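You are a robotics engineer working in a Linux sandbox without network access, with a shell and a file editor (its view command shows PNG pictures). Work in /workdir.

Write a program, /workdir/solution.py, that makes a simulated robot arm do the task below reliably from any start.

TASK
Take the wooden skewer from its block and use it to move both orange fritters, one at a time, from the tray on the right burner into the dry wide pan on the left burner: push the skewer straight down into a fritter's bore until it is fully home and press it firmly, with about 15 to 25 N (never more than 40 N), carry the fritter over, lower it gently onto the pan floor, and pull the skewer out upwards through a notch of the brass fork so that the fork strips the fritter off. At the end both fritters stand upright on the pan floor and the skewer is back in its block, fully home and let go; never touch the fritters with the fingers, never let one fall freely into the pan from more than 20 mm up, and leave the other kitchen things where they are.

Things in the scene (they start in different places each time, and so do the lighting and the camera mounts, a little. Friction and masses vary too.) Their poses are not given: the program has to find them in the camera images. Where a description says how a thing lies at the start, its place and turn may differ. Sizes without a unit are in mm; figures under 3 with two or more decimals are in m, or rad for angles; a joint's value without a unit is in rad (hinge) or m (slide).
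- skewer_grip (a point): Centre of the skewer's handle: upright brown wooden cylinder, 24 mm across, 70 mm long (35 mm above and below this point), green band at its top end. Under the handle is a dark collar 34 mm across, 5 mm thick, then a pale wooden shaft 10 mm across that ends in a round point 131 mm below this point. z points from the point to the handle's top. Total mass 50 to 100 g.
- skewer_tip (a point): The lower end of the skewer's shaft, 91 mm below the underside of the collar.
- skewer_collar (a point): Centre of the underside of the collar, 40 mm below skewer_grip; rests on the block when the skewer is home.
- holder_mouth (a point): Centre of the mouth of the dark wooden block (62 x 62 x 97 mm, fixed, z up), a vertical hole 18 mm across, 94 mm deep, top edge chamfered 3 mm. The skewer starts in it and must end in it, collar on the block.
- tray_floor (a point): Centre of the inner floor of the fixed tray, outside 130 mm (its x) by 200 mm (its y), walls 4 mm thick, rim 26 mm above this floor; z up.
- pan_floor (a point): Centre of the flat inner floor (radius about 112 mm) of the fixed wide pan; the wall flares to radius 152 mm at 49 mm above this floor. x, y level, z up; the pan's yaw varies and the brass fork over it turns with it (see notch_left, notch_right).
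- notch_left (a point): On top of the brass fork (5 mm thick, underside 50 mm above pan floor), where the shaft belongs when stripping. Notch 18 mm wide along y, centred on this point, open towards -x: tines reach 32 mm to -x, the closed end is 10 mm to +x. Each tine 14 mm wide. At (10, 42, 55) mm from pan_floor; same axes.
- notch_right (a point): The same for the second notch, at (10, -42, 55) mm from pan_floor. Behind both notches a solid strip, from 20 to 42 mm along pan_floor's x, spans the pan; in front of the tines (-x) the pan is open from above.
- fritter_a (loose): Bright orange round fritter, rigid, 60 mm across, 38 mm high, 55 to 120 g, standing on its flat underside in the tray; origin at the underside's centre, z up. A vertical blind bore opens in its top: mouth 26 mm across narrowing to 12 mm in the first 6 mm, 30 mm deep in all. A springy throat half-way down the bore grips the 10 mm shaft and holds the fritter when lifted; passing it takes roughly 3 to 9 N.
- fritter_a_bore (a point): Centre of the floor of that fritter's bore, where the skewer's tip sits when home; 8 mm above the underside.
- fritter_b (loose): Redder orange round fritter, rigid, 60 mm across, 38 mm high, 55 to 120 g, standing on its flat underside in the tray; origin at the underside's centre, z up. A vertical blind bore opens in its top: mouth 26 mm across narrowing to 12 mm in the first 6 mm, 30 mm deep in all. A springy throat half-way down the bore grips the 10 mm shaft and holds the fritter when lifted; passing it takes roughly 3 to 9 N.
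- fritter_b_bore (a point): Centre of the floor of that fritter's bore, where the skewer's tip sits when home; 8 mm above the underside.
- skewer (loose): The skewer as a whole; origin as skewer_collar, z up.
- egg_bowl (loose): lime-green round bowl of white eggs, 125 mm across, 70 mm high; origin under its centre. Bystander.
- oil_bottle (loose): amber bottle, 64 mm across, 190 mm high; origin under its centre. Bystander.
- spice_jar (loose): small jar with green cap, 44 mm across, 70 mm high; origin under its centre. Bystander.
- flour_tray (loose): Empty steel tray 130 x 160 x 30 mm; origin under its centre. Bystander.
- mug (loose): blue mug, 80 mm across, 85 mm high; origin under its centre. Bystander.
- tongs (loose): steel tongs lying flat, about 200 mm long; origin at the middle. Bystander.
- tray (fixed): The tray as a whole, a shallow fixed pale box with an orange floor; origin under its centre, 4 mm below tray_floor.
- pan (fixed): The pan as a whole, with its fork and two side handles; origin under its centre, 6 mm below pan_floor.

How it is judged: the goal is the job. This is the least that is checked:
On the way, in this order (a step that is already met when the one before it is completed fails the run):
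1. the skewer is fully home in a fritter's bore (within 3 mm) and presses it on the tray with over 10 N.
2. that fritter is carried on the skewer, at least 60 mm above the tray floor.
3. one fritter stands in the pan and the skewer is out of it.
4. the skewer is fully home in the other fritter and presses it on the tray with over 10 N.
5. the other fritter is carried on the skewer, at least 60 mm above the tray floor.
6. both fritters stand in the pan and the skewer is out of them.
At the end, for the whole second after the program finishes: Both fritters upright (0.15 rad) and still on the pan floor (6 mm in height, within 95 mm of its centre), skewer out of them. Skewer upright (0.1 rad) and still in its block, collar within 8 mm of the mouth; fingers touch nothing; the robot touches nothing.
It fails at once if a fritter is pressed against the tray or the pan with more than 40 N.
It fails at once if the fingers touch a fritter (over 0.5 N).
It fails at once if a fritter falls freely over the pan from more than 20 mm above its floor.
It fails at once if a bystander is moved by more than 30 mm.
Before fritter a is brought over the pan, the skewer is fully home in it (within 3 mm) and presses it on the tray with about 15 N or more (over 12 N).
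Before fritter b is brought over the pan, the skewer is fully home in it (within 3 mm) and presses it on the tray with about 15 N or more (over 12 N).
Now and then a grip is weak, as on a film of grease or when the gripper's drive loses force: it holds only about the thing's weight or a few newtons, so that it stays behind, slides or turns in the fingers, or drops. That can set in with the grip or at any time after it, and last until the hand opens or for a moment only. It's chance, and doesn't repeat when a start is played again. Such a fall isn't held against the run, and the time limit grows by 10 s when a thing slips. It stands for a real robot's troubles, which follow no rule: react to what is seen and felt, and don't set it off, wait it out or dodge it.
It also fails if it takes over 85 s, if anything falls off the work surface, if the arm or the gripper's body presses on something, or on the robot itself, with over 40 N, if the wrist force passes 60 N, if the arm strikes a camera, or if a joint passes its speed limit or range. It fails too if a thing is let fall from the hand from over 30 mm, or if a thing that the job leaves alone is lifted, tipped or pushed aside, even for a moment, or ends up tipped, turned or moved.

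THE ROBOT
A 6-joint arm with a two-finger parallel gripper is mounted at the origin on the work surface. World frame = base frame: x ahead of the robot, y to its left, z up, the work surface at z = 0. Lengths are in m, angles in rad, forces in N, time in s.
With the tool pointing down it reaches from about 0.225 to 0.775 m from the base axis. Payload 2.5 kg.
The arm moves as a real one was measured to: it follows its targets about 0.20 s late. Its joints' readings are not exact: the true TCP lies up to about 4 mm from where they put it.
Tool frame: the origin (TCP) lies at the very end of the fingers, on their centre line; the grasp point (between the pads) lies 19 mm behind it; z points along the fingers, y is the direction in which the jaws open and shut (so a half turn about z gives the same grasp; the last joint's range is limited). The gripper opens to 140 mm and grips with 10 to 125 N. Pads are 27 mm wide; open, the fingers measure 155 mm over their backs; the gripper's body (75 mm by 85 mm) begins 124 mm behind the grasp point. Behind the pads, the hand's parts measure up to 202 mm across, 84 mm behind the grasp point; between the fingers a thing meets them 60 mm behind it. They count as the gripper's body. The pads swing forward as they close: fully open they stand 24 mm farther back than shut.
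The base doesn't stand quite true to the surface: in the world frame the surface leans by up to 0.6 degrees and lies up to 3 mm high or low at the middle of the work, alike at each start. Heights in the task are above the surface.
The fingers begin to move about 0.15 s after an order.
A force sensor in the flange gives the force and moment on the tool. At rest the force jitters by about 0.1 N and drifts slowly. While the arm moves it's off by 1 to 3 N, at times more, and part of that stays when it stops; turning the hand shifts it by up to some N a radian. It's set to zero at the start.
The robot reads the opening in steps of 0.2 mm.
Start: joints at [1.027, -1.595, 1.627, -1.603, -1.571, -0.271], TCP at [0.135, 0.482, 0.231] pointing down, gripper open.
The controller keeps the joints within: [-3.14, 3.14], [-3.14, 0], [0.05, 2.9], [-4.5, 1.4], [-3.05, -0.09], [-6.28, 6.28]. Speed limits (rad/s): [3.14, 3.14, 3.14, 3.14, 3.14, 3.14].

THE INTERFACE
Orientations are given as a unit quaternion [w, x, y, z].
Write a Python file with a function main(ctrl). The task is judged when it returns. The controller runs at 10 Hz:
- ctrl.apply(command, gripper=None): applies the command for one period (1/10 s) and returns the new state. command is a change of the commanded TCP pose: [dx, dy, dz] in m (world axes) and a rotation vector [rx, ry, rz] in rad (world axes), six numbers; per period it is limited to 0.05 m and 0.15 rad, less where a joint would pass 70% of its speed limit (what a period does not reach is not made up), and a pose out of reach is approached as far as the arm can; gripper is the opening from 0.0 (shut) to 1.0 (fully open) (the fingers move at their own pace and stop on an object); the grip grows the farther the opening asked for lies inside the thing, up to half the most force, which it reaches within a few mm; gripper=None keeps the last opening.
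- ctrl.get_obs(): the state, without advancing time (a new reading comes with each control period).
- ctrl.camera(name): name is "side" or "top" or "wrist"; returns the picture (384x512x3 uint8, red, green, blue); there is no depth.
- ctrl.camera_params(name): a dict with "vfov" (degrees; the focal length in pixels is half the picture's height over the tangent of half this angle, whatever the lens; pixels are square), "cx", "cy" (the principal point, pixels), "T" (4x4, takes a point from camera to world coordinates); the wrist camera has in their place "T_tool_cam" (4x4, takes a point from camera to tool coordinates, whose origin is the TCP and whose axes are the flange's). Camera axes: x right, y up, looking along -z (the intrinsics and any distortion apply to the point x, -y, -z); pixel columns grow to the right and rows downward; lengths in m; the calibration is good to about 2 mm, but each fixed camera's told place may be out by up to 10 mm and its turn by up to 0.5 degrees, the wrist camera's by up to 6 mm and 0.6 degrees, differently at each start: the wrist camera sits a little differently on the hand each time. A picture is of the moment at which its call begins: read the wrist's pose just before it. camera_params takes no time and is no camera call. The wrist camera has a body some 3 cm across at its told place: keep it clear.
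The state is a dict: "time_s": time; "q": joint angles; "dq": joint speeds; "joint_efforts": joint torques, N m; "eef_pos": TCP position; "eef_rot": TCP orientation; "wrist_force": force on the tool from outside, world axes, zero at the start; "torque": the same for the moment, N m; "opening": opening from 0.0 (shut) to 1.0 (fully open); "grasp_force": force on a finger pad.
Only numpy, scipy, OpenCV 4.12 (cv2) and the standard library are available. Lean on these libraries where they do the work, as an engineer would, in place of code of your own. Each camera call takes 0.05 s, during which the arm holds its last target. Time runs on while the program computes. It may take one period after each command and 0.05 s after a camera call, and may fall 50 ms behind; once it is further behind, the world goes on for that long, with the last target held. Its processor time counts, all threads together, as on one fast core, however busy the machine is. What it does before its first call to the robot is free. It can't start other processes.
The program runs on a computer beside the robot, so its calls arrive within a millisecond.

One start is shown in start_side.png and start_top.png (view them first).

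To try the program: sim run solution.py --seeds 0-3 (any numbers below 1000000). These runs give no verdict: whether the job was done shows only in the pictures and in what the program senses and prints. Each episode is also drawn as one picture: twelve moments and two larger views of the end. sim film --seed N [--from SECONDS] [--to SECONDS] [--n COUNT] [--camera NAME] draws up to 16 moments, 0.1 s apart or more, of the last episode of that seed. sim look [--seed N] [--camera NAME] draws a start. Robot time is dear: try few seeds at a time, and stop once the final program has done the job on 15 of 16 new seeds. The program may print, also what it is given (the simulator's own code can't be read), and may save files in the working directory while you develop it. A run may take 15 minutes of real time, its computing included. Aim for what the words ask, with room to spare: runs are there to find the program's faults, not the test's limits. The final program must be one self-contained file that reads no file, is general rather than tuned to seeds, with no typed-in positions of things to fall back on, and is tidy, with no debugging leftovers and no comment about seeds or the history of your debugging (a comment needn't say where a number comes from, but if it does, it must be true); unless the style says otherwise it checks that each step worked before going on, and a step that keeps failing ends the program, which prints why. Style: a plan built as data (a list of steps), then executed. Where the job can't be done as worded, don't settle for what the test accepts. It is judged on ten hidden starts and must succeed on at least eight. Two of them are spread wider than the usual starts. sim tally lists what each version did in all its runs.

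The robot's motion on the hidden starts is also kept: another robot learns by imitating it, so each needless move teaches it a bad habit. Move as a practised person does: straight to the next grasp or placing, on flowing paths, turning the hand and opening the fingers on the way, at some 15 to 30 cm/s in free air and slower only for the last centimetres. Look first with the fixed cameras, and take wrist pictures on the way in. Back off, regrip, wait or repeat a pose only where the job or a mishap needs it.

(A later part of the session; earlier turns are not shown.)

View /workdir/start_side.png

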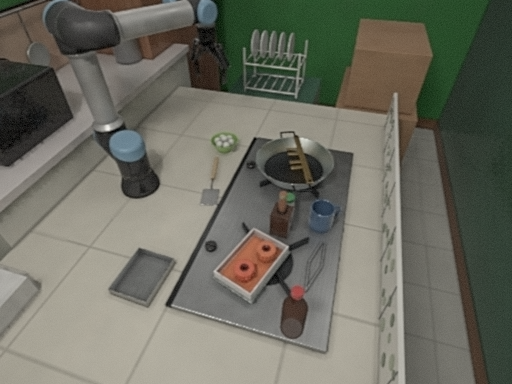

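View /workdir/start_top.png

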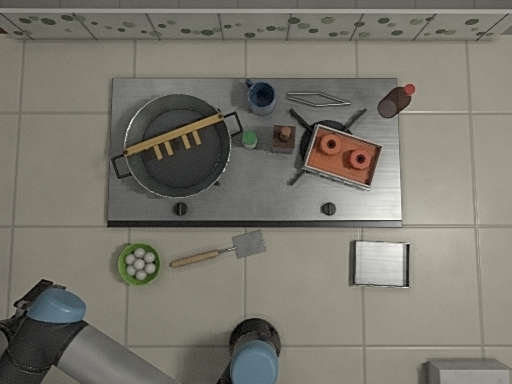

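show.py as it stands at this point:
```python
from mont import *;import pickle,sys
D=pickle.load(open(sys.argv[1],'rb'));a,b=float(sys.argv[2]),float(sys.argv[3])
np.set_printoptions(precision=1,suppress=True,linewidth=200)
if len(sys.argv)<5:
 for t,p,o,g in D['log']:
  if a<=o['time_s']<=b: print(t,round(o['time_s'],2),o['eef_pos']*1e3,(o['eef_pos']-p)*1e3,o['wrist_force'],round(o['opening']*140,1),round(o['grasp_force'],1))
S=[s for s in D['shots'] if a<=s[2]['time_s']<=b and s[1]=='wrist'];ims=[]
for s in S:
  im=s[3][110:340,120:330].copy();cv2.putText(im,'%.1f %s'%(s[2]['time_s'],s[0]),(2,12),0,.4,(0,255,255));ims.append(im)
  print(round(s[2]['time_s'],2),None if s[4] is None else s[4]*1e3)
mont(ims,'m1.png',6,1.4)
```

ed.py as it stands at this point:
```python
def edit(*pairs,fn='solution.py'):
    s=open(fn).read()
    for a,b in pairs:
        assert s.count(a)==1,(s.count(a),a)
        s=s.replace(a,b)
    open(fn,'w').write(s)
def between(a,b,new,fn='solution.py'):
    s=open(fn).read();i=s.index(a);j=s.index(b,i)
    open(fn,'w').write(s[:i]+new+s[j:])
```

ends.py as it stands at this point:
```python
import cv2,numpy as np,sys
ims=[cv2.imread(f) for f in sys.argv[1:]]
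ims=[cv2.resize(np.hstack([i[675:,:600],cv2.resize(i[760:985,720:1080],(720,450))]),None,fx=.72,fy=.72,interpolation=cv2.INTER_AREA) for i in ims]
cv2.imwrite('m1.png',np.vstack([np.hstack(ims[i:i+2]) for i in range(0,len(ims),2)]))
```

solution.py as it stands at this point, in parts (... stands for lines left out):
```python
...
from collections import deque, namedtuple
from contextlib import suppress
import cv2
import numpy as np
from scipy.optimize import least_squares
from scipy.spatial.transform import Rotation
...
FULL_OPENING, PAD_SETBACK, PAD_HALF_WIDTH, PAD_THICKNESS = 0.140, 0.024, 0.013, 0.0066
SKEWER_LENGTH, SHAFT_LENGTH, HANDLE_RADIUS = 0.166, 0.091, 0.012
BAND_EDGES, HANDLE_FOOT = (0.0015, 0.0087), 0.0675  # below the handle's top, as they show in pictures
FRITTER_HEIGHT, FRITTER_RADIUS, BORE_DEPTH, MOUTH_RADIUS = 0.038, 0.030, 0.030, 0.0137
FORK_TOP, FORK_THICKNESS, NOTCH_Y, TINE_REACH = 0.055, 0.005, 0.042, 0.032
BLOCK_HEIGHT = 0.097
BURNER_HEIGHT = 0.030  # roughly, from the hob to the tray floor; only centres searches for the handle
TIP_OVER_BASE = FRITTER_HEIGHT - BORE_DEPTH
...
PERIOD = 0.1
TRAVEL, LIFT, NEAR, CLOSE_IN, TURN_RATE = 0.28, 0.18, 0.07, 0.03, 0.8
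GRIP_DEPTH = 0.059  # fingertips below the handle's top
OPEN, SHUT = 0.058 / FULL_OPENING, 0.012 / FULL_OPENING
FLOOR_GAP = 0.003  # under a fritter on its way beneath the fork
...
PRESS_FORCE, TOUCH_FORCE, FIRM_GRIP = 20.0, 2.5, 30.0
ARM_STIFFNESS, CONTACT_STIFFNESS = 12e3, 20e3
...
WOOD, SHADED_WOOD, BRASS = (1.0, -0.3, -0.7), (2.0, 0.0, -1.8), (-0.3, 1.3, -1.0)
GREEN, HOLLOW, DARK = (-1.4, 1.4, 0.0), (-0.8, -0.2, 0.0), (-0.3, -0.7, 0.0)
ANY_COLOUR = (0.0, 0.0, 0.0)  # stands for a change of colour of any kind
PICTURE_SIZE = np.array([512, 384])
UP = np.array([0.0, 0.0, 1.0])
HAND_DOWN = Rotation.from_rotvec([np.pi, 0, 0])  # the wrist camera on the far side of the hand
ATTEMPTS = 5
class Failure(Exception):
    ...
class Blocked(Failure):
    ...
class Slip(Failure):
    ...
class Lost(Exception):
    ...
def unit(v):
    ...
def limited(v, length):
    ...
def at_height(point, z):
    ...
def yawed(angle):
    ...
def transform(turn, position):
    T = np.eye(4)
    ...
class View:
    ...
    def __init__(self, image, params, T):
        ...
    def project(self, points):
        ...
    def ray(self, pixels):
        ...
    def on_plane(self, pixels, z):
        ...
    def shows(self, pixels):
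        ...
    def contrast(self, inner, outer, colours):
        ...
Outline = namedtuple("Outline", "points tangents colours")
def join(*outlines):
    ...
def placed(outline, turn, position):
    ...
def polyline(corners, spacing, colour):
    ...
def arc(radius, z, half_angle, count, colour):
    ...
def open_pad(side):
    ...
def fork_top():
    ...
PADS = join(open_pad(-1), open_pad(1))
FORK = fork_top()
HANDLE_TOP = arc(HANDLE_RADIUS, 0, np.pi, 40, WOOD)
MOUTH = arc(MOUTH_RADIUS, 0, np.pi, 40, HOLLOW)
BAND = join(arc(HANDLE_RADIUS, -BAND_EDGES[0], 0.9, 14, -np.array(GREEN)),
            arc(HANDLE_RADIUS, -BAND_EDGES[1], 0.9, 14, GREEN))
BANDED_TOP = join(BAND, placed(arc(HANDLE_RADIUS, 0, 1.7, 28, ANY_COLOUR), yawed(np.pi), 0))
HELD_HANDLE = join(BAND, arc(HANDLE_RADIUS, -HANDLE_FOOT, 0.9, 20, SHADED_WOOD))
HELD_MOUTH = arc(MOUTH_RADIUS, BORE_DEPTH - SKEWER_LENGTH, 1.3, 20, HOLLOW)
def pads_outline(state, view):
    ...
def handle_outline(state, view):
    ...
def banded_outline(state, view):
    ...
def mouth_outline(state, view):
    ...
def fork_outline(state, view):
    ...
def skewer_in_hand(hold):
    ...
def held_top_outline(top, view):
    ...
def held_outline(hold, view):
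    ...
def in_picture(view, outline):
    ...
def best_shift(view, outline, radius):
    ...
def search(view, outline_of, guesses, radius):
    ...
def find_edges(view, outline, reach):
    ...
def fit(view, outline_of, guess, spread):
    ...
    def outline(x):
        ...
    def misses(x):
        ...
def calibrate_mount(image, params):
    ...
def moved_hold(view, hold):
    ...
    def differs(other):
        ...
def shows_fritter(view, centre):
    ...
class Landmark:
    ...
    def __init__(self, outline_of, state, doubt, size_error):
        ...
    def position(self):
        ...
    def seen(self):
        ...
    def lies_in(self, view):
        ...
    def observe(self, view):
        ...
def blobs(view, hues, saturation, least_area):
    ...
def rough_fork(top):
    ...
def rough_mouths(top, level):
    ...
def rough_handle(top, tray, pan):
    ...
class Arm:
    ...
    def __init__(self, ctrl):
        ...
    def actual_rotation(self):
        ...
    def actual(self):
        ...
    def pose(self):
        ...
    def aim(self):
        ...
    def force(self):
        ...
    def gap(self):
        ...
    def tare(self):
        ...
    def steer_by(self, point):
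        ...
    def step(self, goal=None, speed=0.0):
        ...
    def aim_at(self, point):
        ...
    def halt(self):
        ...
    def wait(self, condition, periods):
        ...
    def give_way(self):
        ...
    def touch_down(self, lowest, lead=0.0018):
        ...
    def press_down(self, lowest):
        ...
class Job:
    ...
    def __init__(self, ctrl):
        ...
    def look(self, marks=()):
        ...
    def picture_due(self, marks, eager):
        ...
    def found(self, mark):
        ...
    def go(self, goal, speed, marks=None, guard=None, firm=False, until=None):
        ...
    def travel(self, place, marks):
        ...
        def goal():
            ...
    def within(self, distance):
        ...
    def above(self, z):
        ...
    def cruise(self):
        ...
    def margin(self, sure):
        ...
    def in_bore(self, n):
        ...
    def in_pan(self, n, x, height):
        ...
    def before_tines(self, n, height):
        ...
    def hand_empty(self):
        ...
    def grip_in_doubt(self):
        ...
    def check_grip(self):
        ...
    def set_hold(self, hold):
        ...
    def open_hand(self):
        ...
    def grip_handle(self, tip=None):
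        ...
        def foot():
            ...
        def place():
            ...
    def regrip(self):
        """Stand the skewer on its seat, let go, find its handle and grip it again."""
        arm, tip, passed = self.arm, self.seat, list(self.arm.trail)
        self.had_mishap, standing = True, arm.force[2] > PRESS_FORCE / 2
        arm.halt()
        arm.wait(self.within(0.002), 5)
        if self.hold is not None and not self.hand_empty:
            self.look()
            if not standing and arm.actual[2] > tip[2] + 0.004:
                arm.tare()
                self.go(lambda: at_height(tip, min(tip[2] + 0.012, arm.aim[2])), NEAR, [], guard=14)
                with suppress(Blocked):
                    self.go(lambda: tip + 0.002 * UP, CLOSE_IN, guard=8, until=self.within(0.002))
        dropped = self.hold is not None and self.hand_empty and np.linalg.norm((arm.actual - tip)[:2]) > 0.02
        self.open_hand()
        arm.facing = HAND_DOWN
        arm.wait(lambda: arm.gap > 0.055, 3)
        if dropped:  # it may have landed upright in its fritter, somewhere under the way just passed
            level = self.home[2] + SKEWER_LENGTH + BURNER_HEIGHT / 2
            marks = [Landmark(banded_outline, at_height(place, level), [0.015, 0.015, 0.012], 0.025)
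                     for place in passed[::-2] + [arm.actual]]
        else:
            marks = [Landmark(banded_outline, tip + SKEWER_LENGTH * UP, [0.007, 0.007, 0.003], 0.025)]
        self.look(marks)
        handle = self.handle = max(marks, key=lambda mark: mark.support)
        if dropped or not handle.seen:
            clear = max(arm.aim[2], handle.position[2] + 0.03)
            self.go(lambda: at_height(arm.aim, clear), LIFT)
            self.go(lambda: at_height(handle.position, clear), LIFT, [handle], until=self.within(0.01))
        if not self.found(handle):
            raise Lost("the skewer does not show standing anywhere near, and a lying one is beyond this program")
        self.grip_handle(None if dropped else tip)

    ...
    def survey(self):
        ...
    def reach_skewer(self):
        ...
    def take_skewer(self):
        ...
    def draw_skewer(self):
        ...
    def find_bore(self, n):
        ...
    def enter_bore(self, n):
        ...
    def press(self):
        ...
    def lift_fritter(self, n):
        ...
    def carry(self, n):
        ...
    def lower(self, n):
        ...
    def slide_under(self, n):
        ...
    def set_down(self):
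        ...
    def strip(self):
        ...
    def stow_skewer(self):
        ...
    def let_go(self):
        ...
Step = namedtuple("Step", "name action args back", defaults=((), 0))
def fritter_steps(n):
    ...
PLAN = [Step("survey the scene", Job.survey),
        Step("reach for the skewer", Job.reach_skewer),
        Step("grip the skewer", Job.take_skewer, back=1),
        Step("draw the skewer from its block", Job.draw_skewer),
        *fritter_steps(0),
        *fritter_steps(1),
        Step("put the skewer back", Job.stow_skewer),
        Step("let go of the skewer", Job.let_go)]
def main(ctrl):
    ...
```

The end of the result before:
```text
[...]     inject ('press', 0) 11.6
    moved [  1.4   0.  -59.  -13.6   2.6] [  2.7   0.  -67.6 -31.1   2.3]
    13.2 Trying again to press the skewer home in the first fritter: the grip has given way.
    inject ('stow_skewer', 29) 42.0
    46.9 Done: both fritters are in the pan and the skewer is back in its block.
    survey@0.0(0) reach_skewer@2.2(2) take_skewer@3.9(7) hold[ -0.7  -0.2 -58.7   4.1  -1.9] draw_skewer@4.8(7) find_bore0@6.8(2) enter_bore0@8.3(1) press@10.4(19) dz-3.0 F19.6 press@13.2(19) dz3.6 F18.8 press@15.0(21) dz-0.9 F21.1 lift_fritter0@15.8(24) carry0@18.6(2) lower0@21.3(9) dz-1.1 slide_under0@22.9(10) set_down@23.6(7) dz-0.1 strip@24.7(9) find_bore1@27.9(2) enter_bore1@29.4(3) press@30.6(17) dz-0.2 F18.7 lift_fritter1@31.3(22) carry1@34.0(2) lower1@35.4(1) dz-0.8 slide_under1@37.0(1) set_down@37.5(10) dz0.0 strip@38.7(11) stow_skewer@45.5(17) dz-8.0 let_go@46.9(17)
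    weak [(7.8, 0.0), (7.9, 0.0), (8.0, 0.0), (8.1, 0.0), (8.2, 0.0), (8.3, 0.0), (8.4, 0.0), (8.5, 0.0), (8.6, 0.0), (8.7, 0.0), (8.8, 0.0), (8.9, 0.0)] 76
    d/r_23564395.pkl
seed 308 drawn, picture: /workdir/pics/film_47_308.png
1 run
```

```bash
cd /workdir && python3 show.py d/r_23564395.pkl 41.8 47 | head -70; python3 show.py d/r_23564395.pkl 12.9 15.1 | head -24
```

View /workdir/pics/film_47_308.png

```text
stow_skewer 41.85 [437.   30.8 147.6] [-0.  -0.   5.1] [-0.7 -0.5 -0.7] 22.5 63.1
stow_skewer 41.95 [437.   30.8 144.8] [-0.   0.   3.3] [-0.6 -0.8 -0.4] 22.5 63.1
stow_skewer 42.05 [436.9  30.8 142.9] [-0.1 -0.   1.4] [-0.6 -0.7 -0.5] 22.5 63.1
stow_skewer 42.15 [436.9  30.8 142. ] [-0.1  0.   0.6] [-0.6 -0.8  0. ] 24.3 0.0
stow_skewer 42.25 [437.   30.8 141.6] [ 0.  -0.   1.2] [-0.3 -0.5 -0.2] 24.5 0.0
stow_skewer 42.35 [437.   30.8 141.1] [ 0.  -0.   0.9] [-0.2 -0.3 -0.2] 24.5 0.0
stow_skewer 42.45 [437.   30.8 140.5] [-0.  0.  1.] [-0.4 -0.2 -0.3] 24.5 0.0
stow_skewer 42.55 [437.   30.7 140. ] [-0. -0.  1.] [-0.3 -0.4 -0.1] 24.5 0.0
stow_skewer 42.65 [437.   30.8 139.5] [-0. -0.  1.] [-0.1 -0.6 -0.1] 24.5 0.0
stow_skewer 42.75 [437.   30.8 138.9] [-0.   0.   0.9] [-0.2 -0.5  0.2] 24.5 0.0
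stow_skewer 42.85 [437.   30.8 138.4] [0. 0. 1.] [-0.1 -0.2  0.1] 24.5 0.0
stow_skewer 42.95 [437.   30.8 137.9] [-0.   0.   0.9] [-0.1 -0.3  0.3] 24.5 0.0
stow_skewer 43.05 [437.   30.8 137.4] [0. 0. 1.] [ 0.2 -0.3  0.3] 24.5 0.0
stow_skewer 43.15 [437.   30.8 136.9] [-0. -0.  1.] [-0.2 -0.2  0.1] 24.5 0.0
stow_skewer 43.25 [437.   30.8 136.3] [0. 0. 1.] [-0.3 -0.5  0.4] 24.5 0.0
stow_skewer 43.35 [437.   30.7 135.8] [ 0. -0.  1.] [-0.1 -0.5  0.2] 24.5 0.0
stow_skewer 43.45 [437.   30.8 135.3] [ 0.  -0.   0.9] [-0.4 -0.8  0.4] 24.5 0.0
stow_skewer 43.55 [437.   30.8 134.8] [0. 0. 1.] [-0.4 -0.8  0.2] 24.5 0.0
stow_skewer 43.65 [437.   30.8 134.2] [ 0. -0.  1.] [-0.4 -0.7  0. ] 24.5 0.0
stow_skewer 43.75 [437.   30.7 133.7] [-0. -0.  1.] [-0.5 -0.4  0. ] 24.5 0.0
stow_skewer 43.85 [437.   30.8 133.2] [ 0. -0.  1.] [-0.6 -0.5  0.4] 24.5 0.0
stow_skewer 43.95 [437.   30.8 132.6] [-0.   0.   0.9] [-0.2 -0.2  0.2] 24.5 0.0
stow_skewer 44.05 [437.   30.8 132.2] [-0. -0.  1.] [-0.5 -0.6  0.1] 24.5 0.0
stow_skewer 44.15 [437.   30.8 131.6] [-0. -0.  1.] [-0.5 -0.6 -0.2] 24.5 0.0
stow_skewer 44.25 [437.   30.8 131.1] [0. 0. 1.] [-0.5 -0.4 -0.2] 24.5 0.0
stow_skewer 44.35 [437.   30.8 130.6] [ 0. -0.  1.] [-0.4 -0.7 -0.1] 24.5 0.0
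stow_skewer 44.45 [437.   30.8 130. ] [-0.   0.   0.9] [-0.5 -0.9 -0.4] 24.5 0.0
stow_skewer 44.55 [437.   30.8 129.5] [-0.  0.  1.] [-0.4 -0.7  0.3] 24.5 0.0
stow_skewer 44.65 [437.   30.8 129. ] [-0.  0.  1.] [-0.6 -0.8  0. ] 24.5 0.0
stow_skewer 44.75 [437.   30.8 128.5] [-0.  0.  1.] [-0.6 -0.8  0.1] 24.5 0.0
stow_skewer 44.85 [437.   30.8 127.9] [-0. -0.  1.] [-0.5 -0.9  0.1] 24.5 0.0
stow_skewer 44.95 [437.   30.8 127.4] [0. 0. 1.] [-0.5 -0.9  0.3] 24.5 0.0
stow_skewer 45.05 [437.   30.8 126.9] [0. 0. 1.] [-0.5 -0.8  0.2] 24.5 0.0
stow_skewer 45.15 [437.   30.8 126.4] [0. 0. 1.] [-0.6 -0.7  0.1] 24.5 0.0
stow_skewer 45.25 [437.   30.8 125.8] [-0. -0.  1.] [-0.8 -0.6  0.8] 24.5 0.4
stow_skewer 45.35 [437.1  30.7 125.6] [ 0.1 -0.1  1.2] [-4.4  0.2  9.6] 24.5 4.9
stow_skewer 45.45 [437.1  30.7 125.5] [ 0.1 -0.1 -0.4] [-6.7  0.6 14.6] 24.5 7.4
let_go 45.55 [437.1  30.8 125.7] [ 0.  -0.  -0.2] [-3.4 -0.1  5.8] 24.5 3.0
let_go 45.65 [437.1  30.8 125.8] [ 0.  -0.  -0.1] [-0.7 -0.4  0. ] 34.4 0.0
let_go 45.75 [437.   30.8 125.8] [-0.   0.  -0.1] [-0.6 -0.5  0.1] 57.1 0.0
let_go 45.85 [436.9  30.8 126.1] [-0.1  0.  -5.8] [-0.7 -0.3 -0.3] 57.9 0.0
let_go 46.0 [436.9  30.8 130.3] [ -0.1  -0.  -13.6] [-0.3 -0.3 -0.9] 57.9 0.0
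let_go 46.1 [436.9  30.8 137.3] [ -0.1   0.  -24.6] [-0.8 -0.4 -1.4] 57.9 0.0
let_go 46.25 [437.2  30.7 154.5] [  0.2  -0.  -25.4] [-0.5 -0.6 -0.5] 57.9 0.0
let_go 46.35 [437.3  30.7 167.7] [  0.2  -0.1 -30.2] [-0.7 -0.8 -0.2] 57.9 0.0
let_go 46.5 [437.5  30.6 188.8] [  0.5  -0.1 -21.6] [-0.8 -0.8 -0.2] 57.9 0.0
let_go 46.6 [437.3  30.7 200.1] [  0.3  -0.1 -16.8] [-0.3 -0.4 -0. ] 57.9 0.0
let_go 46.75 [437.3  30.7 212.1] [ 0.3 -0.1 -5.4] [-0.9 -0.6  0.2] 57.9 0.0
let_go 46.85 [437.1  30.7 215.3] [ 0.1 -0.  -2.2] [-0.6 -0.3  0.1] 57.9 0.0
45.85 None
46.1 None
46.35 None
46.6 None
46.85 None
press 12.95 [ 531.6 -217.3  157. ] [ 0.6 -0.5  1.9] [-1.2  0.1 15.5] 24.5 7.8
press 13.05 [ 531.7 -217.3  156.8] [ 0.7 -0.5  1.8] [-1.4  0.5 17.5] 24.5 9.0
press 13.15 [ 531.7 -217.3  156.8] [ 0.8 -0.5  1.8] [-1.5  0.5 18.3] 24.5 9.5
press 13.25 [ 531.7 -217.4  156.7] [ 0.8 -0.5  1.8] [-2.   0.7 18.8] 24.5 9.9
press+ 13.4 [ 531.8 -217.4  156.7] [ 0.5 -0.3  1.2] [-1.8  0.6 18.8] 24.5 10.0
press+ 13.5 [ 531.7 -217.4  156.5] [ 0.4 -0.3  1. ] [-0.6 -1.3  1.7] 34.2 0.7
press+ 13.6 [ 531.2 -217.   155.5] [-0.1  0.1 -0. ] [-0.4 -0.3 -0.2] 57.1 0.0
press+ 13.75 [ 531.2 -217.   155.7] [-0.5  0.1 -3.7] [-0.6 -0.5 -0.6] 57.9 0.0
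press+ 13.85 [ 531.4 -217.1  157.5] [-0.9  0.3 -5.9] [-0.8 -0.1 -0.3] 57.9 0.0
press+ 13.95 [ 531.9 -217.2  160.5] [-0.9  0.2 -6.7] [-1.  -0.4 -0.3] 57.9 0.0
press+ 14.05 [ 532.4 -217.4  163.9] [-0.4  0.1 -3.4] [-0.1 -0.7  0.2] 57.9 0.0
press+ 14.15 [ 532.7 -217.5  165.9] [-0.1 -0.  -1.3] [-0.5 -0.3 -0.1] 57.9 0.0
press+ 14.25 [ 532.7 -217.5  166.8] [-0.   0.  -0.5] [-0.6 -0.5 -0.5] 48.2 0.0
press+ 14.35 [ 532.8 -217.5  167.1] [-0.  -0.  -0.2] [0.7 4.7 1.2] 23.3 12.8
press+ 14.45 [ 532.8 -217.5  167.3] [ 0. -0.  0.] [-0.5 -0.5 -0.2] 22.5 63.2
press 14.6 [ 532.8 -217.5  167.2] [ 1.1 -0.1  2.6] [-0.1  0.   2.3] 22.5 63.2
press 14.7 [ 532.6 -217.6  166.7] [ 1.9 -0.1  2. ] [-1.6  1.6 12.6] 22.5 64.2
press 14.8 [ 531.9 -217.6  166.5] [ 2.3 -0.1  1.8] [-2.9  2.  17.7] 22.5 64.6
press 14.9 [ 531.1 -217.6  166.4] [ 1.5 -0.2  1.8] [-3.3  2.4 19.5] 22.5 64.8
press 15.0 [ 530.5 -217.6  166.4] [ 1.  -0.2  1.8] [-3.1  2.5 20.8] 22.5 64.9
13.25 [  1.4   0.  -59.  -13.6   2.6]
13.6 None
14.45 None
15.0 [  2.3   0.  -59.  -30.    0.9]
```

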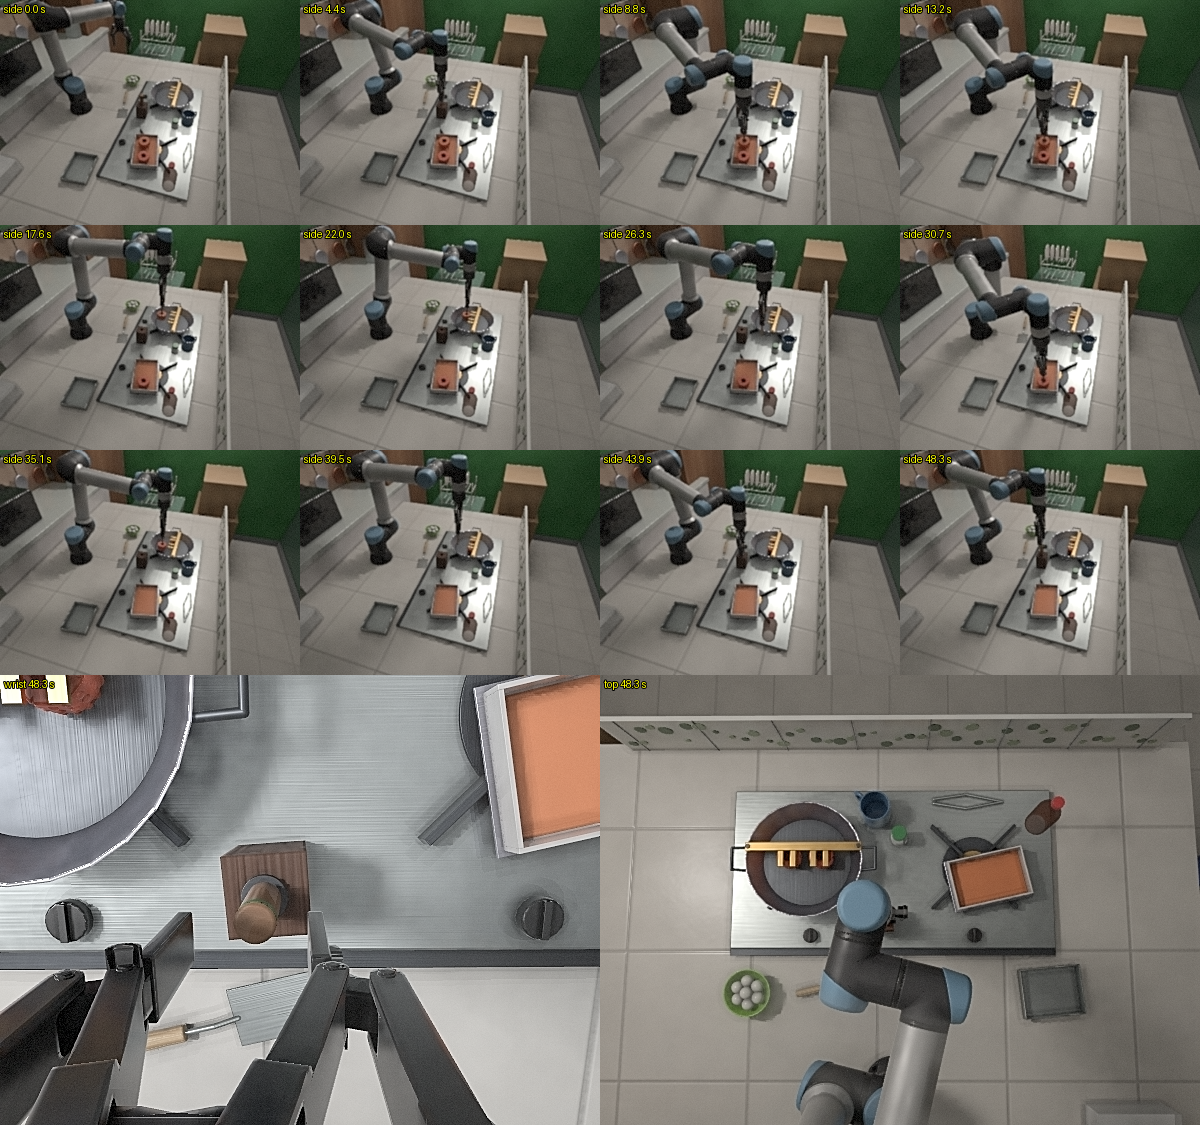

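```bash
cd /workdir && python3 - <<'E'
from ed import *
edit(("""        self.had_mishap, standing = True, arm.force[2] > PRESS_FORCE / 2
""","""        standing = arm.force[2] > PRESS_FORCE / 2  # it bears on something already
        self.had_mishap = True
"""))
E
sim run solution.py --seeds 400-403
```

```text
seed 400: ran (38.1 s)
  peaks (forces smoothed over 0.04 s; joint_speed as a share of its limit): {'wrist_N': 20.36, 'joint_speed': 0.21}
  printed:
    Done: both fritters are in the pan and the skewer is back in its block.
seed 401: ran (37.5 s)
  peaks (forces smoothed over 0.04 s; joint_speed as a share of its limit): {'wrist_N': 19.7, 'joint_speed': 0.23}
  printed:
    Done: both fritters are in the pan and the skewer is back in its block.
seed 402: ran (38.05 s)
  peaks (forces smoothed over 0.04 s; joint_speed as a share of its limit): {'wrist_N': 19.76, 'joint_speed': 0.22}
  printed:
    Done: both fritters are in the pan and the skewer is back in its block.
seed 403: ran (37.95 s)
  peaks (forces smoothed over 0.04 s; joint_speed as a share of its limit): {'wrist_N': 20.11, 'joint_speed': 0.24}
  printed:
    Done: both fritters are in the pan and the skewer is back in its block.
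seed 400 drawn, picture: /workdir/pics/film_51_400.png
seed 401 drawn, picture: /workdir/pics/film_51_401.png
seed 402 drawn, picture: /workdir/pics/film_51_402.png
seed 403 drawn, picture: /workdir/pics/film_51_403.png
4 run
```

```bash
cd /workdir && sim run solution.py --seeds 404-407; python3 ends.py pics/film_*_40[0-7].png
```

View /workdir/m1.png

```text
seed 404: ran (37.2 s)
  peaks (forces smoothed over 0.04 s; joint_speed as a share of its limit): {'wrist_N': 21.51, 'joint_speed': 0.23}
  printed:
    Done: both fritters are in the pan and the skewer is back in its block.
seed 405: ran (36.25 s)
  peaks (forces smoothed over 0.04 s; joint_speed as a share of its limit): {'wrist_N': 19.42, 'joint_speed': 0.22}
  printed:
    Done: both fritters are in the pan and the skewer is back in its block.
seed 406: ran (36.3 s)
  peaks (forces smoothed over 0.04 s; joint_speed as a share of its limit): {'wrist_N': 19.49, 'joint_speed': 0.24}
  printed:
    Done: both fritters are in the pan and the skewer is back in its block.
seed 407: ran (37.9 s)
  peaks (forces smoothed over 0.04 s; joint_speed as a share of its limit): {'wrist_N': 21.99, 'joint_speed': 0.22}
  printed:
    Done: both fritters are in the pan and the skewer is back in its block.
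seed 404 drawn, picture: /workdir/pics/film_55_404.png
seed 405 drawn, picture: /workdir/pics/film_55_405.png
seed 406 drawn, picture: /workdir/pics/film_55_406.png
seed 407 drawn, picture: /workdir/pics/film_55_407.png
4 run
```

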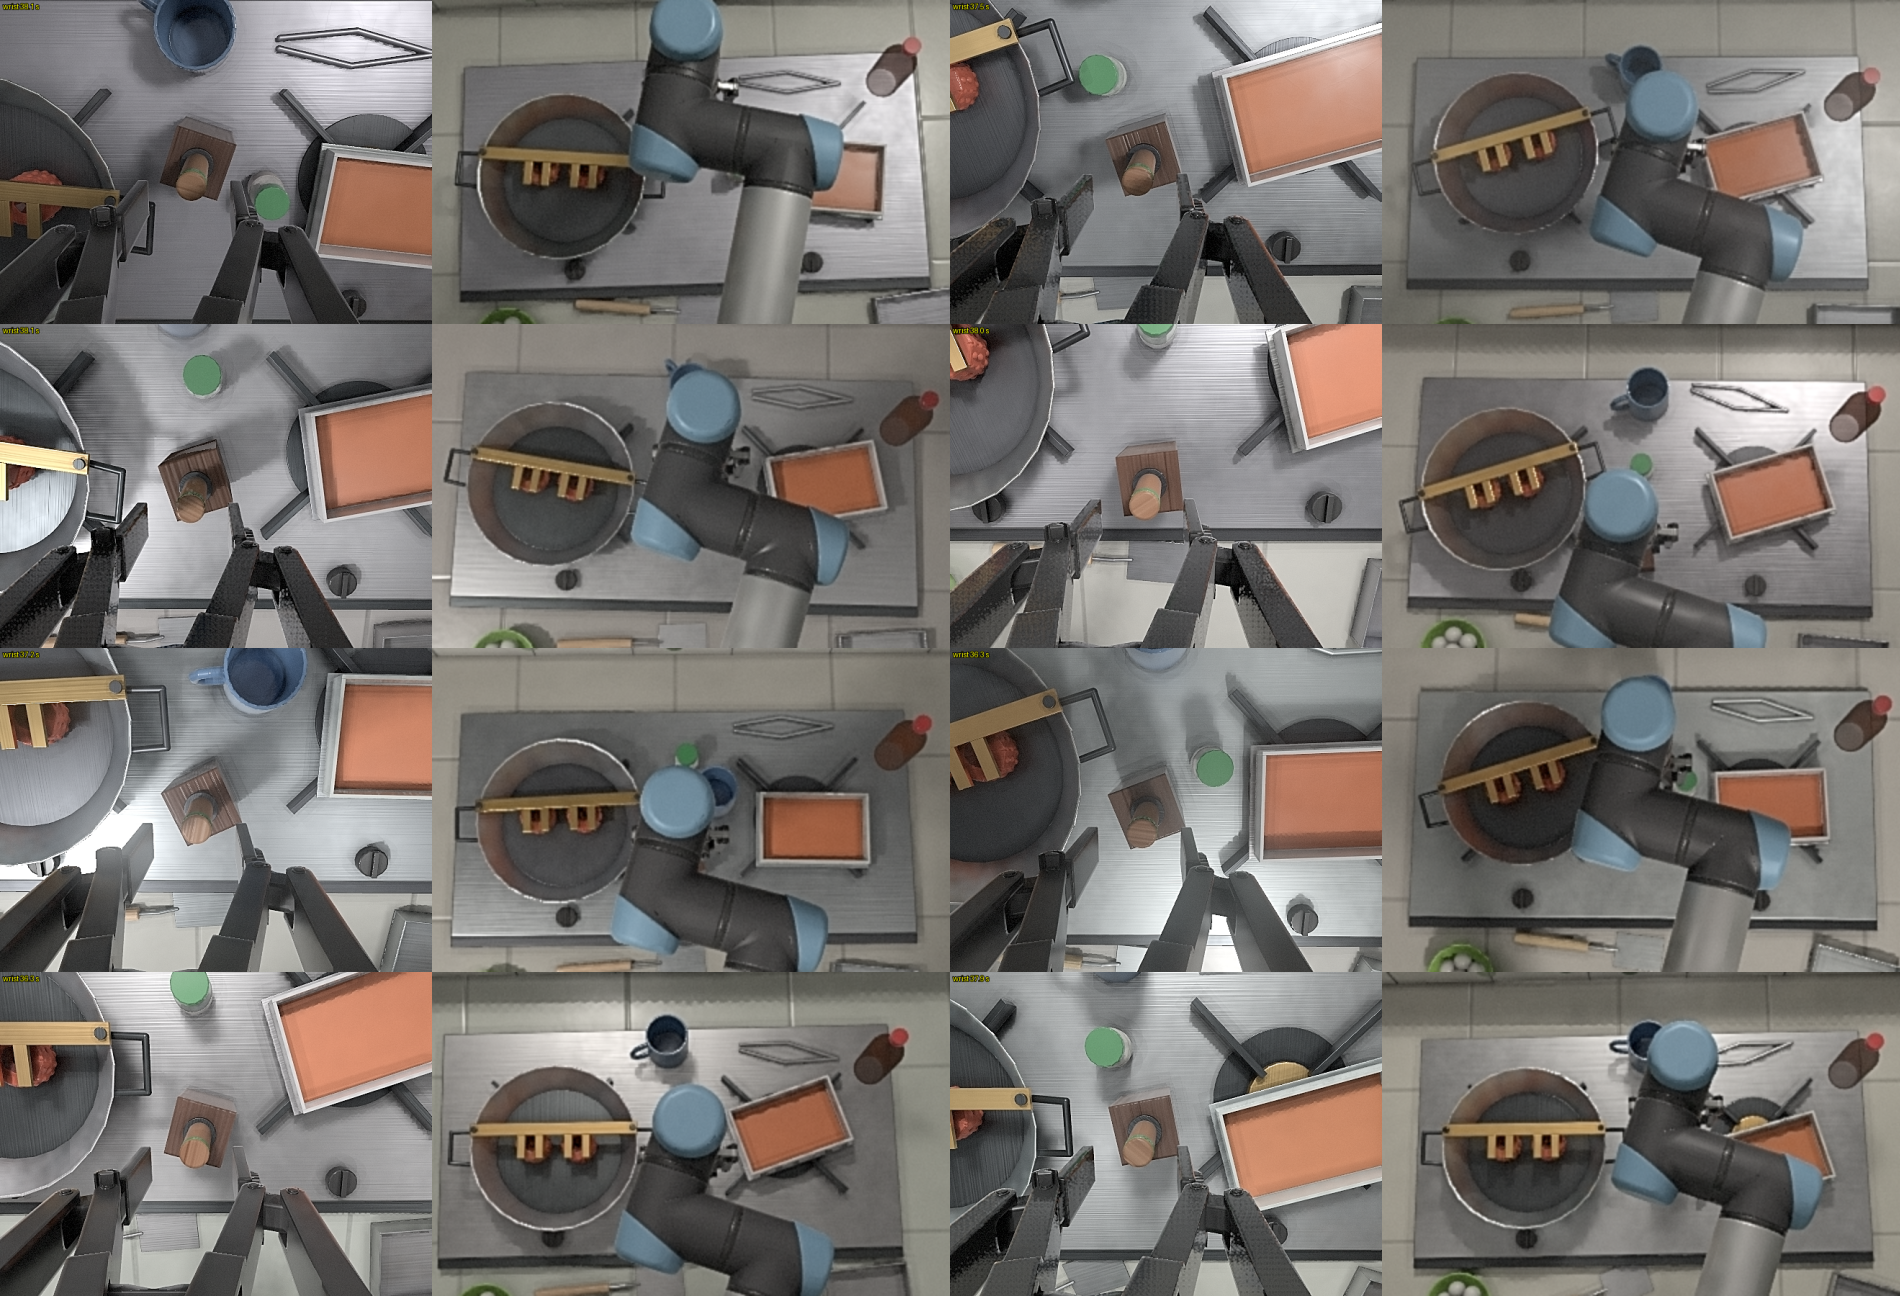

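```bash
cd /workdir && sim run solution.py --seeds 408-411
```

```text
seed 408: ran (38.2 s)
  peaks (forces smoothed over 0.04 s; joint_speed as a share of its limit): {'wrist_N': 20.49, 'joint_speed': 0.24}
  printed:
    Done: both fritters are in the pan and the skewer is back in its block.
seed 409: ran (37.55 s)
  peaks (forces smoothed over 0.04 s; joint_speed as a share of its limit): {'wrist_N': 21.39, 'joint_speed': 0.23}
  printed:
    Done: both fritters are in the pan and the skewer is back in its block.
seed 410: ran (42.3 s)
  peaks (forces smoothed over 0.04 s; joint_speed as a share of its limit): {'wrist_N': 20.08, 'joint_speed': 0.23}
  printed:
    Trying again to draw the skewer from its block: the grip has given way.
    Done: both fritters are in the pan and the skewer is back in its block.
seed 411: ran (38.2 s)
  peaks (forces smoothed over 0.04 s; joint_speed as a share of its limit): {'wrist_N': 20.11, 'joint_speed': 0.23}
  printed:
    Done: both fritters are in the pan and the skewer is back in its block.
seed 408 drawn, picture: /workdir/pics/film_59_408.png
seed 409 drawn, picture: /workdir/pics/film_59_409.png
seed 410 drawn, picture: /workdir/pics/film_59_410.png
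seed 411 drawn, picture: /workdir/pics/film_59_411.png
4 run
```

```bash
cd /workdir && sim run solution.py --seeds 412-415; python3 ends.py pics/film_*_40[89].png pics/film_*_41[0-5].png; sim tally | tail -4; awk 'length>120' solution.py; grep -niE "seed|debug|open\(|pickle" solution.py
```

View /workdir/m1.png

```text
seed 412: ran (44.65 s)
  peaks (forces smoothed over 0.04 s; joint_speed as a share of its limit): {'wrist_N': 22.99, 'joint_speed': 0.24}
  printed:
    Trying again to draw the skewer from its block: the grip has given way.
    Done: both fritters are in the pan and the skewer is back in its block.
seed 413: ran (42.9 s)
  peaks (forces smoothed over 0.04 s; joint_speed as a share of its limit): {'wrist_N': 19.58, 'joint_speed': 0.23}
  printed:
    Trying again to draw the skewer from its block: the grip has given way.
    Done: both fritters are in the pan and the skewer is back in its block.
seed 414: ran (37.5 s)
  peaks (forces smoothed over 0.04 s; joint_speed as a share of its limit): {'wrist_N': 20.15, 'joint_speed': 0.22}
  printed:
    Done: both fritters are in the pan and the skewer is back in its block.
seed 415: ran (37.55 s)
  peaks (forces smoothed over 0.04 s; joint_speed as a share of its limit): {'wrist_N': 20.1, 'joint_speed': 0.22}
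  printed:
    Done: both fritters are in the pan and the skewer is back in its block.
seed 412 drawn, picture: /workdir/pics/film_63_412.png
seed 413 drawn, picture: /workdir/pics/film_63_413.png
seed 414 drawn, picture: /workdir/pics/film_63_414.png
seed 415 drawn, picture: /workdir/pics/film_63_415.png
4 run
version 15, solution.py: 12 runs, on seeds 300-311; peak wrist force 24 N, highest fall 6 mm, largest shift of a thing to be left alone 0 mm
version 16, dev.py: 1 runs, on seeds 308; peak wrist force 22 N, highest fall 5 mm, largest shift of a thing to be left alone 0 mm
version 17, dev.py: 1 runs, on seeds 308; peak wrist force 22 N, highest fall 7 mm, largest shift of a thing to be left alone 0 mm
version 18, solution.py as it stands: 16 runs, on seeds 400-415; peak wrist force 23 N, highest fall 6 mm, largest shift of a thing to be left alone 0 mm
```

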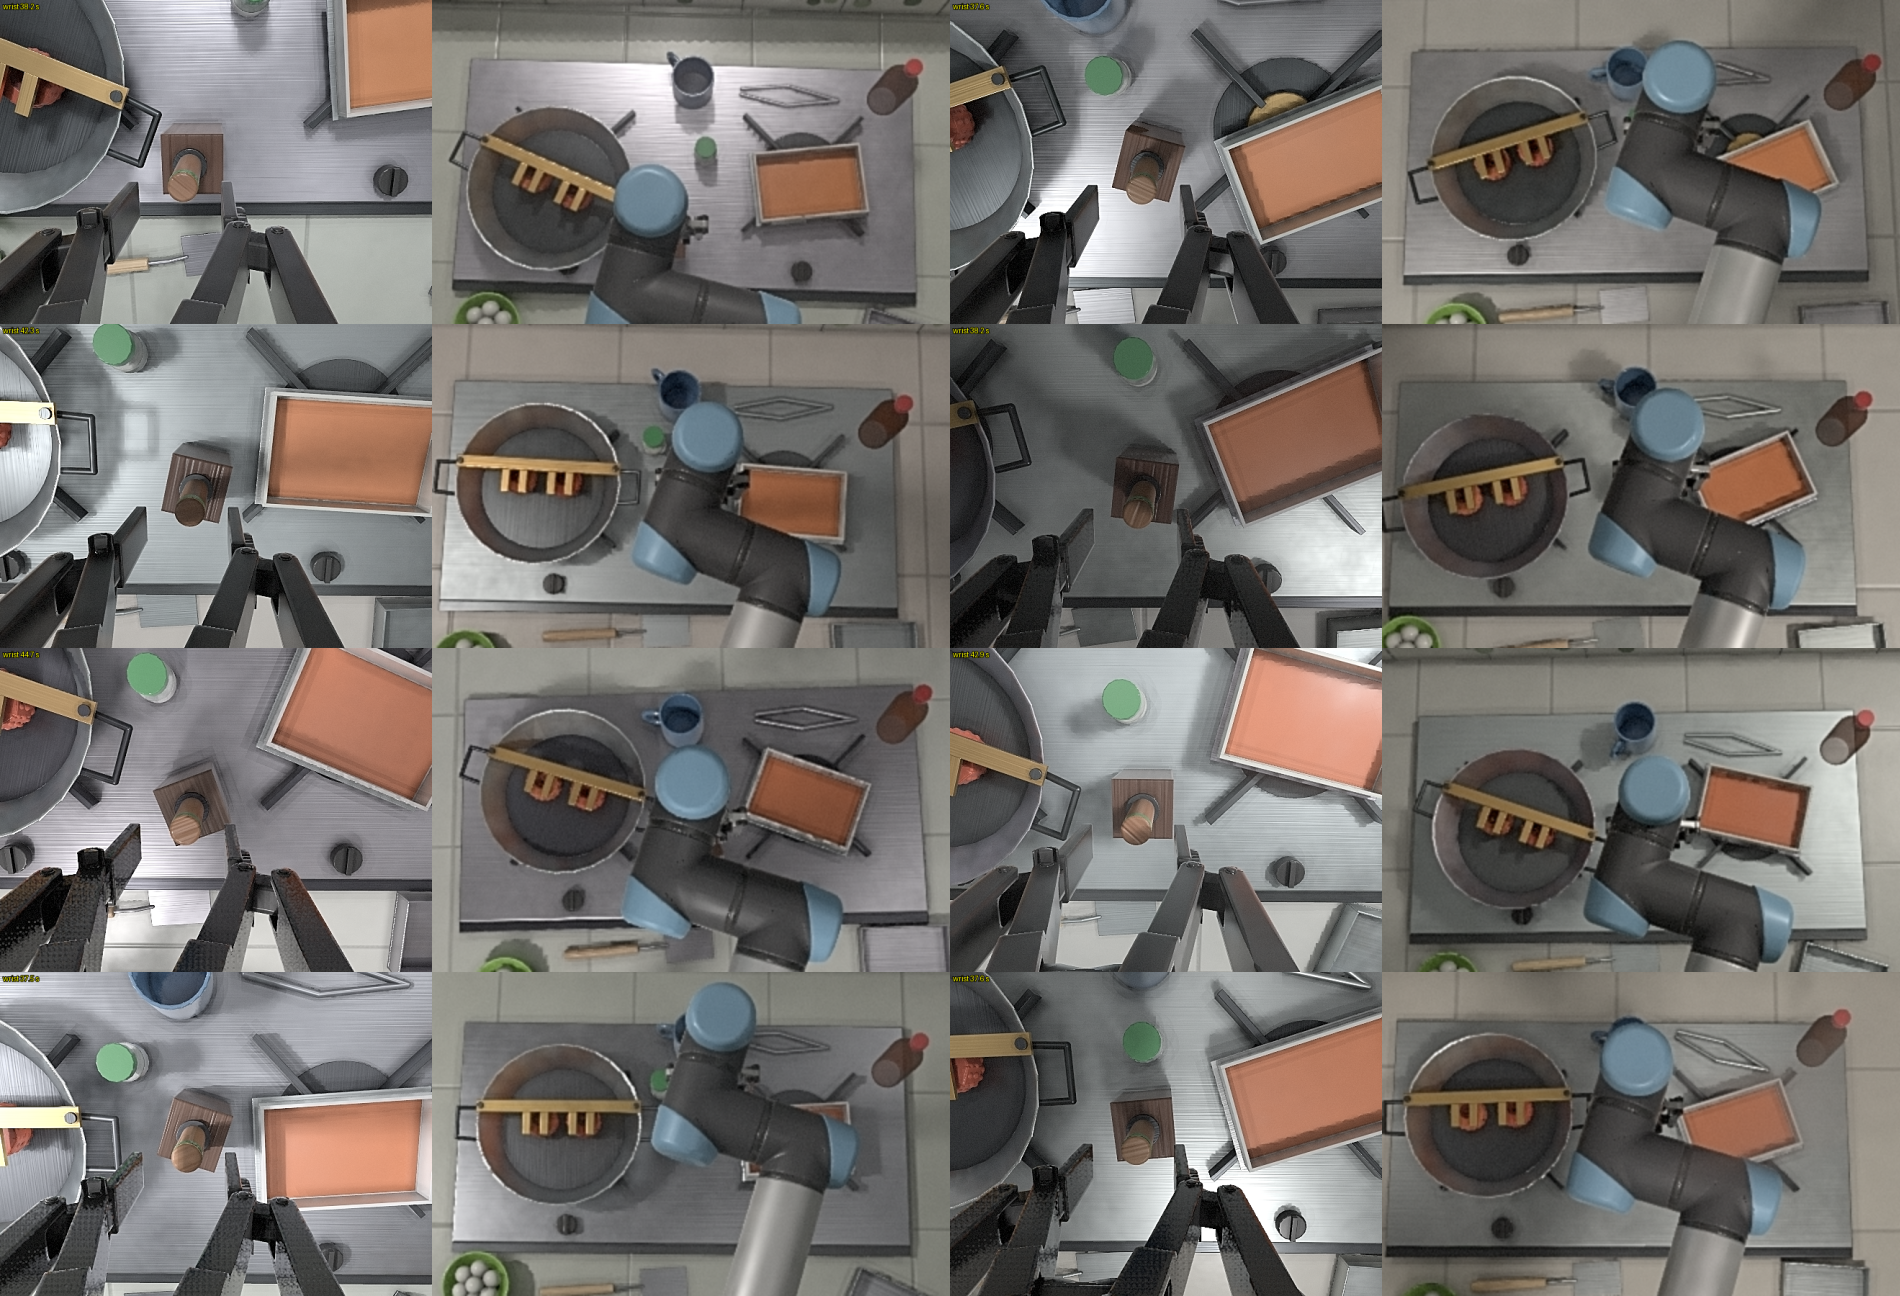

